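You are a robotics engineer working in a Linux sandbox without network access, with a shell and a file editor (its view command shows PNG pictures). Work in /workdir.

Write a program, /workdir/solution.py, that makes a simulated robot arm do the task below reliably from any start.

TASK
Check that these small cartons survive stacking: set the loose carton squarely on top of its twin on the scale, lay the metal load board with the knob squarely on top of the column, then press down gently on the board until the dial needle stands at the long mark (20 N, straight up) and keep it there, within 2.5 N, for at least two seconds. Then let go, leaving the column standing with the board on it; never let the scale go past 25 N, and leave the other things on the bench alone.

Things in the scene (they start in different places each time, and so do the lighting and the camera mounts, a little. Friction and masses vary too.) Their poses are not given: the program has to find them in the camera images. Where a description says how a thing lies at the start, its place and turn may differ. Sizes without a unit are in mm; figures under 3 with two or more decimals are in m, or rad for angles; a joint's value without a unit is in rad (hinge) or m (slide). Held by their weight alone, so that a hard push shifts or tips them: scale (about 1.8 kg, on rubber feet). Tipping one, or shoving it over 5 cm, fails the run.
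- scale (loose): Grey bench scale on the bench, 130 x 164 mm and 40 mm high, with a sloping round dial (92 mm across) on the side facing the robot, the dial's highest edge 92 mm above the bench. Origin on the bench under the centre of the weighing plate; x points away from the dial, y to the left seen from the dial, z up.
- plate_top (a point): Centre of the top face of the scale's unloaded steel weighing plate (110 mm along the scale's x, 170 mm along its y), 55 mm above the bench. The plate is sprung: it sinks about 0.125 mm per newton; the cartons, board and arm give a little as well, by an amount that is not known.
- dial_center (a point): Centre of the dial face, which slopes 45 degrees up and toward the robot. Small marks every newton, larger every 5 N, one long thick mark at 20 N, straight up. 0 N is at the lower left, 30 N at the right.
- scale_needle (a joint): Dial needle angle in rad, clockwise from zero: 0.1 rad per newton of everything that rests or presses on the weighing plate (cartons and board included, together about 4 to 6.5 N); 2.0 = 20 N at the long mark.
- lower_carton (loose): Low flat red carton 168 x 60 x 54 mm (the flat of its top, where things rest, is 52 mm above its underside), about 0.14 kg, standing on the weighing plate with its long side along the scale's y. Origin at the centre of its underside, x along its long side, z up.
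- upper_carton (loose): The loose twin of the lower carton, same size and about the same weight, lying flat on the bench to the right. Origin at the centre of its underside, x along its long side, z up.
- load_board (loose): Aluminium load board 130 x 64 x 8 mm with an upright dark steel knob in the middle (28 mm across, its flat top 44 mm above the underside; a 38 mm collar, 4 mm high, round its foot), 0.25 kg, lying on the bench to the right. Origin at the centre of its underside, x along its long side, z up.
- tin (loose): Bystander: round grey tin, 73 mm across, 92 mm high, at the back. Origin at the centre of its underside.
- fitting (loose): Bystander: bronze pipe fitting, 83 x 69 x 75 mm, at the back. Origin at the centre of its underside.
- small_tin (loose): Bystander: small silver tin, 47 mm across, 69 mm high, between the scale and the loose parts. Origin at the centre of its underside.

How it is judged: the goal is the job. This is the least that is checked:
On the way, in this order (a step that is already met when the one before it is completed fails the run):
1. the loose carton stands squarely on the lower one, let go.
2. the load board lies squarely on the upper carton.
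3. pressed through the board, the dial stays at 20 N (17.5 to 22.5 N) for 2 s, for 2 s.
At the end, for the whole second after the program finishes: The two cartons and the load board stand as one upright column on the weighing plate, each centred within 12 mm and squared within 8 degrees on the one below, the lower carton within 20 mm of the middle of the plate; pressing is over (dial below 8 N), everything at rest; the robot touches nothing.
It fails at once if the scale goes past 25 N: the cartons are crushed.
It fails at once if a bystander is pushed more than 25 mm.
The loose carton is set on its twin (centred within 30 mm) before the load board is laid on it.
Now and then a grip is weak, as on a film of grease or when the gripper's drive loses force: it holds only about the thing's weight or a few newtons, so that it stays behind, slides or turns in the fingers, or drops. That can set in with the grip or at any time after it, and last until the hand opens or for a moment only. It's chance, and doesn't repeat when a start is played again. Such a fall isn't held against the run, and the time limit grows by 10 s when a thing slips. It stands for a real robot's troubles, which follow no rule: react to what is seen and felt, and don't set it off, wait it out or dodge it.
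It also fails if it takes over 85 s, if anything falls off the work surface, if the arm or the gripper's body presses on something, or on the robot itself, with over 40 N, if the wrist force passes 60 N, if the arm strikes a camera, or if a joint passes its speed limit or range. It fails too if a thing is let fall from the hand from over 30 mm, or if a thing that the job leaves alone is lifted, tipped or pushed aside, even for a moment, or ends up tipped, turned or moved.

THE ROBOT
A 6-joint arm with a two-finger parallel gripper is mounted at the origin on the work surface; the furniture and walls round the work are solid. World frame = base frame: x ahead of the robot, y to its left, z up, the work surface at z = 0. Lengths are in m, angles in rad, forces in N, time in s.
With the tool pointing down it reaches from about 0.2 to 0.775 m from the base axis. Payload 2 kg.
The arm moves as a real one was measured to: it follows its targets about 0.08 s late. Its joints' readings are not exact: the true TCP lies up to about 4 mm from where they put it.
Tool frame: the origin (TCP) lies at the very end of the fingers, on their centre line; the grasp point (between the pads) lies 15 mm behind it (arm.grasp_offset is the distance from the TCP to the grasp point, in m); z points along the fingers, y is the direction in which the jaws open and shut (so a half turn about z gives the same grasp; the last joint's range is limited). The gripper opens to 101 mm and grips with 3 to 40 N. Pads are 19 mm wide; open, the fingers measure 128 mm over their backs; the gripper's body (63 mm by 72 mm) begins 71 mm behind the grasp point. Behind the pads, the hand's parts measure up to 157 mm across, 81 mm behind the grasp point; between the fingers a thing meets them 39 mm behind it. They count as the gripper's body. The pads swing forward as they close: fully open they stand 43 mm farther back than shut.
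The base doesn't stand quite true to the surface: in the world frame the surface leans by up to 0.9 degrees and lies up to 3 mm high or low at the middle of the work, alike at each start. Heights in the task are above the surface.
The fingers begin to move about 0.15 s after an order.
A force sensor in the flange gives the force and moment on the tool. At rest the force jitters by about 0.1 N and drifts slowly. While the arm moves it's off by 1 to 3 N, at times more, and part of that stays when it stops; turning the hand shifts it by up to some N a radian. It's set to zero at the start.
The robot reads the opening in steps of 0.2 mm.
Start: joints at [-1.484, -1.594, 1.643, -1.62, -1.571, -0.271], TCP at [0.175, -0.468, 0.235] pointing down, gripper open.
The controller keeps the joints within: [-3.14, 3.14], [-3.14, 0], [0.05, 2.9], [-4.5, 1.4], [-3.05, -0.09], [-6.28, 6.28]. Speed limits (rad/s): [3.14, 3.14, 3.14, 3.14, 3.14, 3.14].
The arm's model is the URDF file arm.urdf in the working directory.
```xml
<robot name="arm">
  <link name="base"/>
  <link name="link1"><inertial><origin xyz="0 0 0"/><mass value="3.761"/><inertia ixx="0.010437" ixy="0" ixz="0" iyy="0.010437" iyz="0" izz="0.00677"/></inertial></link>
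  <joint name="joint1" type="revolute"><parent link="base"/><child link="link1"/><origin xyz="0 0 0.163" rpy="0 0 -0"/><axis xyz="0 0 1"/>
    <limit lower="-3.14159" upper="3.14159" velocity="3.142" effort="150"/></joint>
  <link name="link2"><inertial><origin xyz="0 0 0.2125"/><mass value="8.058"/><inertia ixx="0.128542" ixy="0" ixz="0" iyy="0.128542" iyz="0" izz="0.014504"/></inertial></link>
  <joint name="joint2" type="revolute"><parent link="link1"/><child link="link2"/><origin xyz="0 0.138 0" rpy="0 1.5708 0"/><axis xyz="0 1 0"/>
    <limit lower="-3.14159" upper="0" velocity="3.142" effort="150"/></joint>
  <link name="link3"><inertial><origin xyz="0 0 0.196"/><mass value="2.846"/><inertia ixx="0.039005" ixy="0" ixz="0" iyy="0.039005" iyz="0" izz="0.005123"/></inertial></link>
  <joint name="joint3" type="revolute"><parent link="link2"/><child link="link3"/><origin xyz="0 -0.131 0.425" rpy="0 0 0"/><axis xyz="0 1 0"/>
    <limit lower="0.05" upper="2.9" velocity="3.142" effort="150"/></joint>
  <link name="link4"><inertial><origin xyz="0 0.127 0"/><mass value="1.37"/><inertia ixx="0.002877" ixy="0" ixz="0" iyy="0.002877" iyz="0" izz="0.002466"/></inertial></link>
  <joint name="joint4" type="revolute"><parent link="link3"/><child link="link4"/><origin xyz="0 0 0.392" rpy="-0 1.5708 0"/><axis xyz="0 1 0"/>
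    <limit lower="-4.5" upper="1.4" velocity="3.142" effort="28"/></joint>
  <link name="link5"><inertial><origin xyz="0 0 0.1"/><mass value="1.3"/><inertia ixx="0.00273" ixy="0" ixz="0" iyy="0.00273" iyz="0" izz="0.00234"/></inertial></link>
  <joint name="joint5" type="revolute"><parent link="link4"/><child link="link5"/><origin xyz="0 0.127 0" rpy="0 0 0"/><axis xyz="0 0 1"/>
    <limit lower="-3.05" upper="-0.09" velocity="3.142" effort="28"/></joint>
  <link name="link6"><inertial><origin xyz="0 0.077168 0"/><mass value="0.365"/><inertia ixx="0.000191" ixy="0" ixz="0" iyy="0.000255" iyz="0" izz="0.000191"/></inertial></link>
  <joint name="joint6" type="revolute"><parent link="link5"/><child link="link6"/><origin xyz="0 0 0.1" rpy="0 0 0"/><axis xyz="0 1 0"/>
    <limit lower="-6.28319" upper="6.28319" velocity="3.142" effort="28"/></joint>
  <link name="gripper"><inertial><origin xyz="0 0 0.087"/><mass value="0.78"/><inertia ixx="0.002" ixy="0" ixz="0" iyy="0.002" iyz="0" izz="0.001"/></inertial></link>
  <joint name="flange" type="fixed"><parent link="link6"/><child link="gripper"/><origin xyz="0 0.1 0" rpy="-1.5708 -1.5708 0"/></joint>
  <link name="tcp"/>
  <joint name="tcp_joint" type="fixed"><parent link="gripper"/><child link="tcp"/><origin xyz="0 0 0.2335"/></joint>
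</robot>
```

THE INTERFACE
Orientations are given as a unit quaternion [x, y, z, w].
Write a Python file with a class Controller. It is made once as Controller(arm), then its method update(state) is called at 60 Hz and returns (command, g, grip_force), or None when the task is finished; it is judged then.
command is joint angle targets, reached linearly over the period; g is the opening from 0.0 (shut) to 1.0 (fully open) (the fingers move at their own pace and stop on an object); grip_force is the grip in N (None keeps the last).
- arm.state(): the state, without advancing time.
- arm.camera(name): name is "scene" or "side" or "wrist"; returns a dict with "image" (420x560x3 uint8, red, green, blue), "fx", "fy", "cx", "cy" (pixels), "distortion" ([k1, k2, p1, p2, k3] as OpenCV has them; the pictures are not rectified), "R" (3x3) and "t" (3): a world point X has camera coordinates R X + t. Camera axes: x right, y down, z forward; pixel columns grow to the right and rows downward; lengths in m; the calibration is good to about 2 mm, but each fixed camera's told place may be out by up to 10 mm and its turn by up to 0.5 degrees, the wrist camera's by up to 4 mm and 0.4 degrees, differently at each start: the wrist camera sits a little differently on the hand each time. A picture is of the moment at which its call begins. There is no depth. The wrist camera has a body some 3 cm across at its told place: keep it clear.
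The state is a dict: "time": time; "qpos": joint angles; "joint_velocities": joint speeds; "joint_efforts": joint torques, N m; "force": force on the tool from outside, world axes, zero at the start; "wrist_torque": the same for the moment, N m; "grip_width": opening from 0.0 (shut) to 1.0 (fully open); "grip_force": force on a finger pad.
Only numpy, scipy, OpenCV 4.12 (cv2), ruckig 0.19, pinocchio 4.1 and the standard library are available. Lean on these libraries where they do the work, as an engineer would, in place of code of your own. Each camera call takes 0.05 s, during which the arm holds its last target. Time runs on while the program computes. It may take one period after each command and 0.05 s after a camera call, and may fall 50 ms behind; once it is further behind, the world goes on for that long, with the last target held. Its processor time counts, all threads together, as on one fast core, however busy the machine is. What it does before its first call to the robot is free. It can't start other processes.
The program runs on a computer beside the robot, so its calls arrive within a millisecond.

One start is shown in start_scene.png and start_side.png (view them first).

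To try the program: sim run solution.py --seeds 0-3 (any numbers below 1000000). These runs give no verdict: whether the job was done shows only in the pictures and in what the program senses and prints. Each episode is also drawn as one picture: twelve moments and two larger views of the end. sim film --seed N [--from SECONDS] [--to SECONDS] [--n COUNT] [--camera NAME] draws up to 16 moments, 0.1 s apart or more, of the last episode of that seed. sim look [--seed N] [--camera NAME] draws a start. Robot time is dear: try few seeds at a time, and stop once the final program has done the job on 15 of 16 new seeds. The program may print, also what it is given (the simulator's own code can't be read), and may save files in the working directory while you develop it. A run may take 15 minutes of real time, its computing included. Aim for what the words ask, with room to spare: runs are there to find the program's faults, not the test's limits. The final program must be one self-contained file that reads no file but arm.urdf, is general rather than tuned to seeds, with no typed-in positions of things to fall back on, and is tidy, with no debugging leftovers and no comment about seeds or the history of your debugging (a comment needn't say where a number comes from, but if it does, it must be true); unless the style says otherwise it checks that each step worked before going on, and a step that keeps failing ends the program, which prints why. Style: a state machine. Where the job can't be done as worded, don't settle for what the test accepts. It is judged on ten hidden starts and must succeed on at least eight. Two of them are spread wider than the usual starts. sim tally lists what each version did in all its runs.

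```bash
cd /workdir; ls -la; sim --help; nproc; python3 -V; which python
```

View /workdir/start_scene.png

View /workdir/start_side.png

```text
total 580
drwxr-xr-x  3 agent agent   4096 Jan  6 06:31 .
drwxr-xr-x 23 root  root    4096 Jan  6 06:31 ..
-rw-r--r--  1 agent agent   2854 Jan  1  1970 arm.urdf
drwxr-xr-x  2 agent agent   4096 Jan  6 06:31 pics
-rw-r--r--  1 agent agent 303865 Jan  1  1970 start_scene.png
-rw-r--r--  1 agent agent 269512 Jan  1  1970 start_side.png
usage: sim [-h] {run,look,film,tally} ...

positional arguments:
  {run,look,film,tally}

options:
  -h, --help            show this help message and exit
4
Python 3.13.15
/bin/python
```

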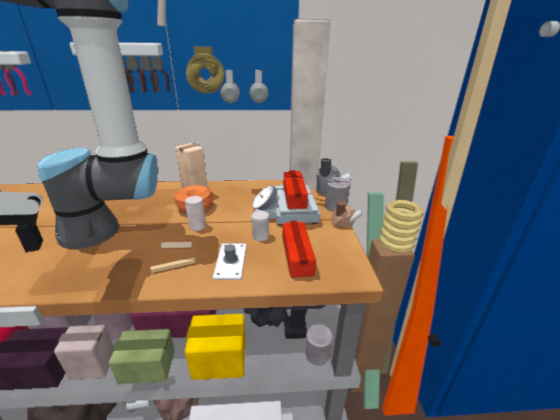

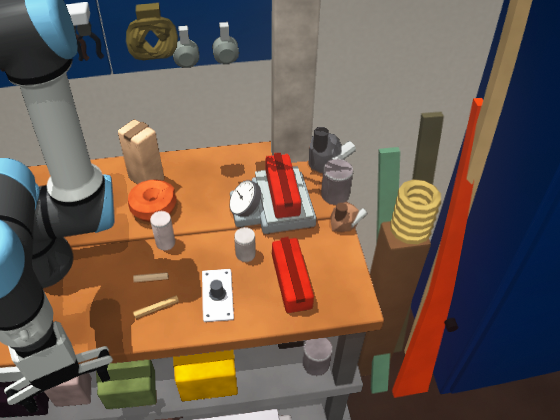

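```bash
cd /workdir; for c in run look film tally; do sim $c --help; done; ls pics; cat arm.urdf | head -5; python -c "import cv2,scipy,pinocchio,ruckig;print(cv2.__version__,scipy.__version__)"; python -c "import matplotlib" ; sim look --seed 1; sim look --seed 2 --camera wrist; ls pics
```

```text
usage: sim run [-h] [--seeds SEEDS] [--film] program

positional arguments:
  program

options:
  -h, --help     show this help message and exit
  --seeds SEEDS
  --film
usage: sim look [-h] [--seed SEED] [--camera CAMERA]

options:
  -h, --help       show this help message and exit
  --seed SEED
  --camera CAMERA
usage: sim film [-h] [--seed SEED] [--from START] [--to STOP] [--n N]
                [--camera CAMERA]

options:
  -h, --help       show this help message and exit
  --seed SEED
  --from START
  --to STOP
  --n N
  --camera CAMERA
usage: sim tally [-h] [program]

positional arguments:
  program

options:
  -h, --help  show this help message and exit
<robot name="arm">
  <link name="base"/>
  <link name="link1"><inertial><origin xyz="0 0 0"/><mass value="3.761"/><inertia ixx="0.010437" ixy="0" ixz="0" iyy="0.010437" iyz="0" izz="0.00677"/></inertial></link>
  <joint name="joint1" type="revolute"><parent link="base"/><child link="link1"/><origin xyz="0 0 0.163" rpy="0 0 -0"/><axis xyz="0 0 1"/>
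    <limit lower="-3.14159" upper="3.14159" velocity="3.142" effort="150"/></joint>
4.12.0 1.16.1
picture: /workdir/pics/look_1.png
picture: /workdir/pics/look_2.png
look_1.png
look_2.png
Traceback (most recent call last):
  File "<string>", line 1, in <module>
    import matplotlib
ModuleNotFoundError: No module named 'matplotlib'
```

View /workdir/pics/look_1.png

View /workdir/pics/look_2.png

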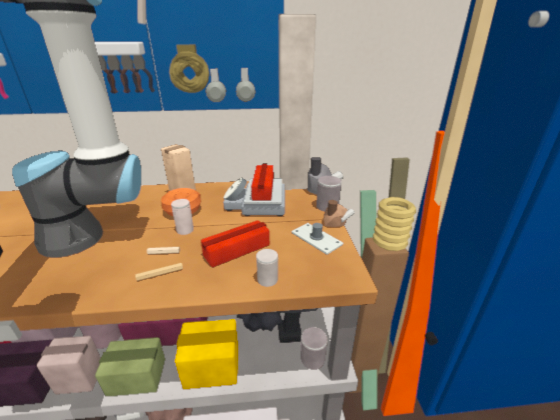

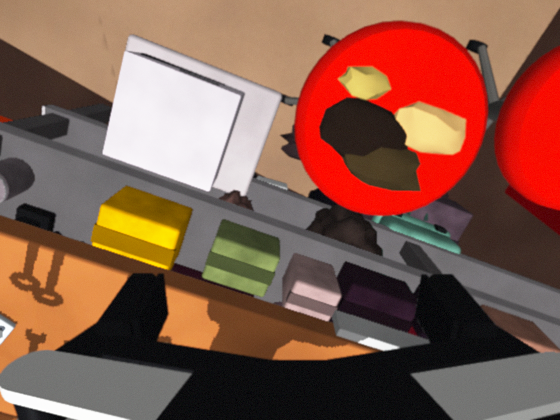

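```bash
cd /workdir; for s in 2 3 4 5 6 7 8 9 10 11 12 13; do sim look --seed $s --camera side >/dev/null; done
python -c "
import cv2,numpy as np
ims=[cv2.imread(f'pics/look_{s}.png') for s in range(2,14)]
print(ims[0].shape)
ims=[i[90:380,60:460] for i in ims]
cv2.imwrite('m.png',np.vstack([np.hstack(ims[i:i+4]) for i in (0,4,8)]))"
mkdir -p dev data; cat > dev/p0.py <<'E'
import numpy as np
class Controller:
    def __init__(s,arm):
        s.arm=arm
        np.set_printoptions(precision=4,suppress=True)
        print([a for a in dir(arm) if a[0]!='_'],arm.grasp_offset)
        print(arm.state())
        for n in('scene','side','wrist'):
            c=arm.camera(n); print(n,{k:v for k,v in c.items() if k!='image'}, -np.array(c['R']).T@c['t'])
    def update(s,st): return None
E
sim run dev/p0.py --seeds 0
```

View /workdir/m.png

```text
(420, 560, 3)
seed 0: ran (1.45 s)
  peaks (forces smoothed over 0.04 s; joint_speed as a share of its limit): {'wrist_N': 0.03, 'joint_speed': 0.0}
  printed:
    ['MotionError', 'camera', 'grasp_offset', 'state'] 0.015
    {'time': 0.0, 'qpos': array([-1.4843, -1.5939,  1.6434, -1.6203, -1.5708, -0.2713]), 'joint_velocities': array([ 0.0015, -0.0011, -0.0031, -0.001 , -0.0029, -0.0002]), 'joint_efforts': array([ -0.0835, -21.5299, -22.5154,  -2.4083,  -0.0092,   0.0031]), 'force': array([0., 0., 0.]), 'wrist_torque': array([-0.    , -0.0004,  0.0003]), 'grip_force': 0.0, 'grip_width': 0.9994642857142857}
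    scene {'fx': 305.32607884237837, 'fy': 305.32607884237837, 'cx': 280.9964478461812, 'cy': 206.50327079148926, 'distortion': array([-0.0027,  0.    ,  0.    ,  0.    ,  0.    ]), 'R': array([[ 0.9964, -0.0813, -0.0232],
           [-0.0593, -0.4762, -0.8773],
           [ 0.0603,  0.8756, -0.4793]]), 't': array([-0.5277,  0.0908,  0.8495])} [ 0.48   -0.7435  0.4746]
    side {'fx': 571.4013555716599, 'fy': 571.4013555716599, 'cx': 277.4900635515387, 'cy': 205.10286440329716, 'distortion': array([-0.1861,  0.    ,  0.    ,  0.    ,  0.    ]), 'R': array([[ 0.9858, -0.1674, -0.0137],
           [-0.1354, -0.7439, -0.6544],
           [ 0.0994,  0.647 , -0.756 ]]), 't': array([-0.5265,  0.1139,  1.3025])} [ 0.405  -0.8461  1.052 ]
    wrist {'fx': 378.88145508921843, 'fy': 378.88145508921843, 'cx': 275.7231000850659, 'cy': 216.55971060499007, 'distortion': array([-0.0164,  0.    ,  0.    ,  0.    ,  0.    ]), 'R': array([[-0.9368, -0.35  , -0.0006],
           [-0.3266,  0.8735,  0.361 ],
           [-0.1258,  0.3384, -0.9326]]), 't': array([0.0059, 0.3946, 0.5904])} [ 0.2087 -0.5424  0.4081]
1 run
```

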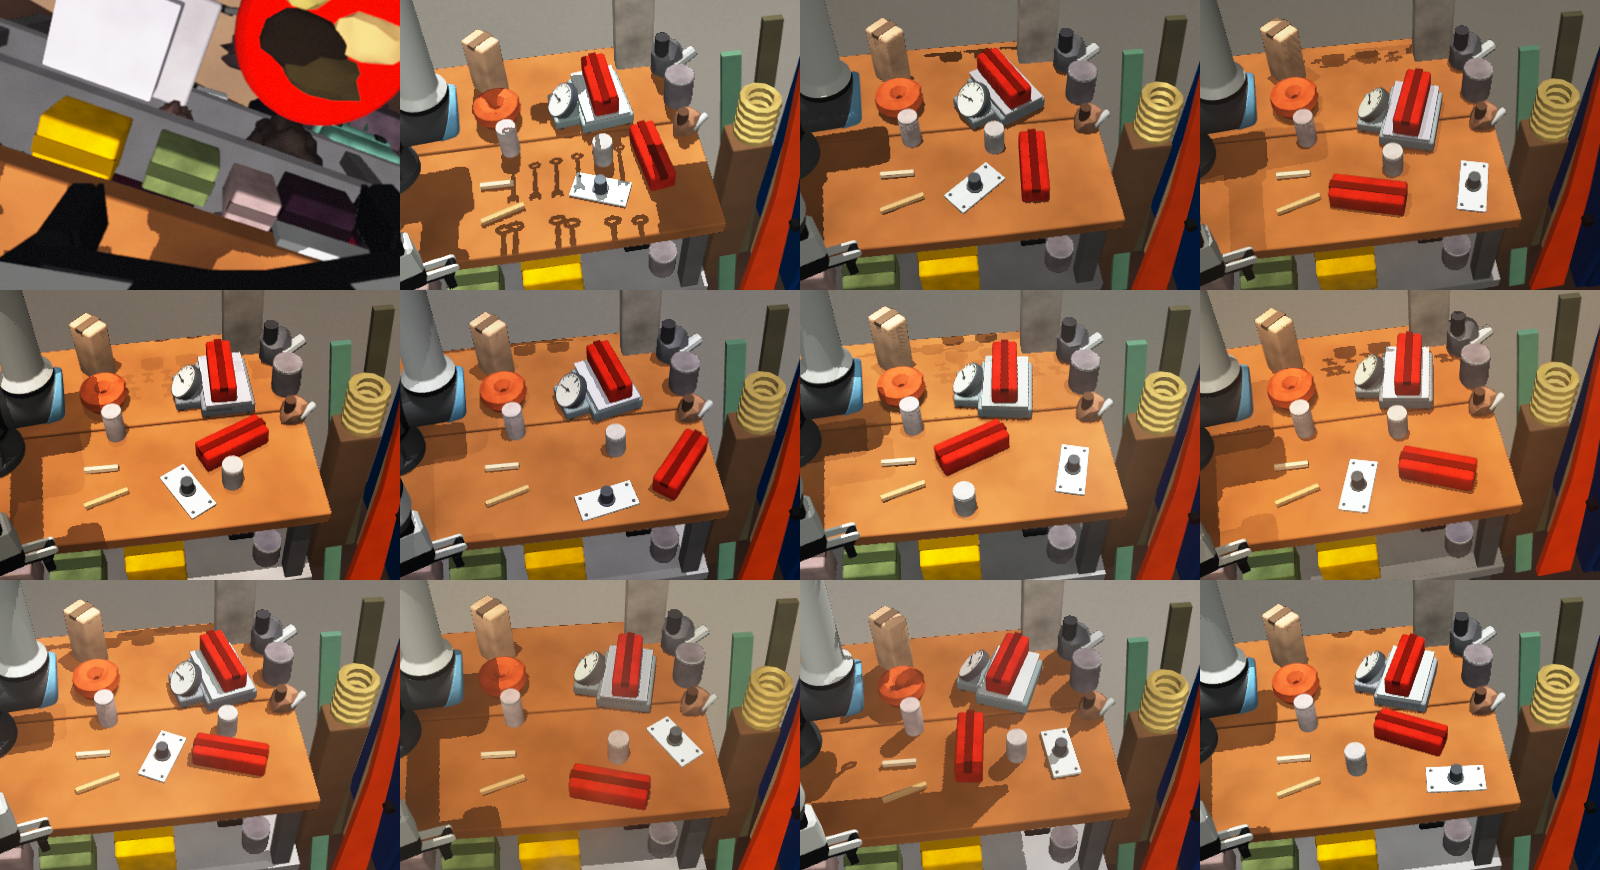

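```bash
cd /workdir; cat > dev/p1.py <<'E'
import numpy as np, pinocchio as pin, pickle, time, os, glob
from ruckig import Ruckig, InputParameter, Trajectory, Synchronization
DT=1/60
M=pin.buildModelFromUrdf('arm.urdf'); D=M.createData(); F=M.getFrameId('tcp')
def fk(q):
    pin.framesForwardKinematics(M,D,np.asarray(q)); return D.oMf[F].copy()
def down(y):
    c,s=np.cos(y),np.sin(y); return np.array([[c,s,0],[s,-c,0],[0,0,-1.]])
def ik(p,q):
    T=pin.SE3(down(p[3]),np.array(p[:3])); q=q.copy()
    for i in range(30):
        e=pin.log6(fk(q).actInv(T)).vector
        if np.linalg.norm(e)<1e-7:break
        q+=np.linalg.solve(pin.computeFrameJacobian(M,D,q,F),e)
    return q
class Controller:
    def __init__(s,arm):
        s.arm=arm; s.g=s.run(); s.rec=[]; s.gr=1.0; s.log=[]
    def snap(s,n):
        st=s.arm.state(); c=s.arm.camera(n); c['name']=n; c['q']=st['qpos']; c['p']=s.p.copy(); c['w']=st['grip_width']; s.rec.append(c); return c
    def move(s,p):
        i=InputParameter(4); i.current_position=list(s.p); i.target_position=list(p)
        i.max_velocity=[.5,.5,.4,1.8]; i.max_acceleration=[1.2,1.2,1.2,4]; i.max_jerk=[8,8,8,30]; i.synchronization=Synchronization.Phase
        t=Trajectory(4); Ruckig(4).calculate(i,t)
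        for k in range(1,int(t.duration/DT)+2):
            s.p=np.array(t.at_time(min(k*DT,t.duration))[0]); s.q=ik(s.p,s.q); yield
        for k in range(20): yield
    def run(s):
        s.q=s.st['qpos'].copy(); T=fk(s.q); s.p=np.r_[T.translation,np.arctan2(T.rotation[1,0],T.rotation[0,0])]
        print(s.p)
        s.snap('scene'); s.snap('side'); c=s.snap('wrist')
        print('cam in tool',T.actInv(-c['R'].T@c['t']), c['R']@T.rotation)
        y0=s.p[3]
        ca=T.rotation@T.actInv(-c['R'].T@c['t']); off=np.arctan2(ca[1],ca[0])-y0
        off=round(off/np.pi)*np.pi
        off=off-2*np.pi*round((y0+off+1.2)/(2*np.pi))*-0  
        d=y0-np.arctan2(ca[1],ca[0])
        for p in [(.5,-.2,.28,-np.pi/2),(.5,-.2,.28,0),(.55,.03,.28,0),(.55,.03,.28,-np.pi/2),(.55,.03,.22,-np.pi*.8)]:
            yield from s.move(np.r_[p[:3],p[3]+d])
            s.snap('wrist')
        for g in (.8,.6,.28,0):
            s.gr=g
            for k in range(45): yield
            s.snap('wrist')
        s.snap('side');s.snap('scene')
        pickle.dump((s.rec,s.log),open('data/a_%d.pkl'%(int(s.rec[1]['image'].sum())%100000),'wb'))
        print(int(s.rec[1]['image'].sum())%100000)
    def update(s,st):
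        s.st=st; s.log.append(st)
        try: next(s.g)
        except StopIteration: return None
        return s.q,s.gr,None
E
sim run dev/p1.py --seeds 2,6; ls data pics
```

```text
seed 2: ran (12.98 s)
  peaks (forces smoothed over 0.04 s; joint_speed as a share of its limit): {'wrist_N': 1.82, 'joint_speed': 0.64}
  printed:
    [ 0.17512124 -0.46831682  0.23497705 -1.21299233]
    cam in tool [ 0.08113773 -0.00547378 -0.17314385] [[-2.71180075e-04  9.99999784e-01  5.98094788e-04]
     [-9.32566851e-01 -3.69829404e-05 -3.60997322e-01]
     [-3.60997222e-01 -6.55658654e-04  9.32566660e-01]]
    19354
seed 6: ran (12.98 s)
  peaks (forces smoothed over 0.04 s; joint_speed as a share of its limit): {'wrist_N': 1.82, 'joint_speed': 0.64}
  printed:
    [ 0.17509534 -0.46833206  0.23499571 -1.21304033]
    cam in tool [ 0.08113991 -0.0054993  -0.17312369] [[-2.23205147e-04  9.99999781e-01  6.22506968e-04]
     [-9.32551318e-01  1.65980766e-05 -3.61037448e-01]
     [-3.61037380e-01 -6.61105111e-04  9.32551110e-01]]
    13483
seed 2 drawn, picture: /workdir/pics/film_3_2.png
seed 6 drawn, picture: /workdir/pics/film_3_6.png
2 run
data:
a_13483.pkl
a_19354.pkl

pics:
film_3_2.png
film_3_6.png
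look_1.png
look_10.png
look_11.png
look_12.png
look_13.png
look_14.png
look_2.png
look_3.png
look_4.png
look_5.png
look_6.png
look_7.png
look_8.png
look_9.png
```

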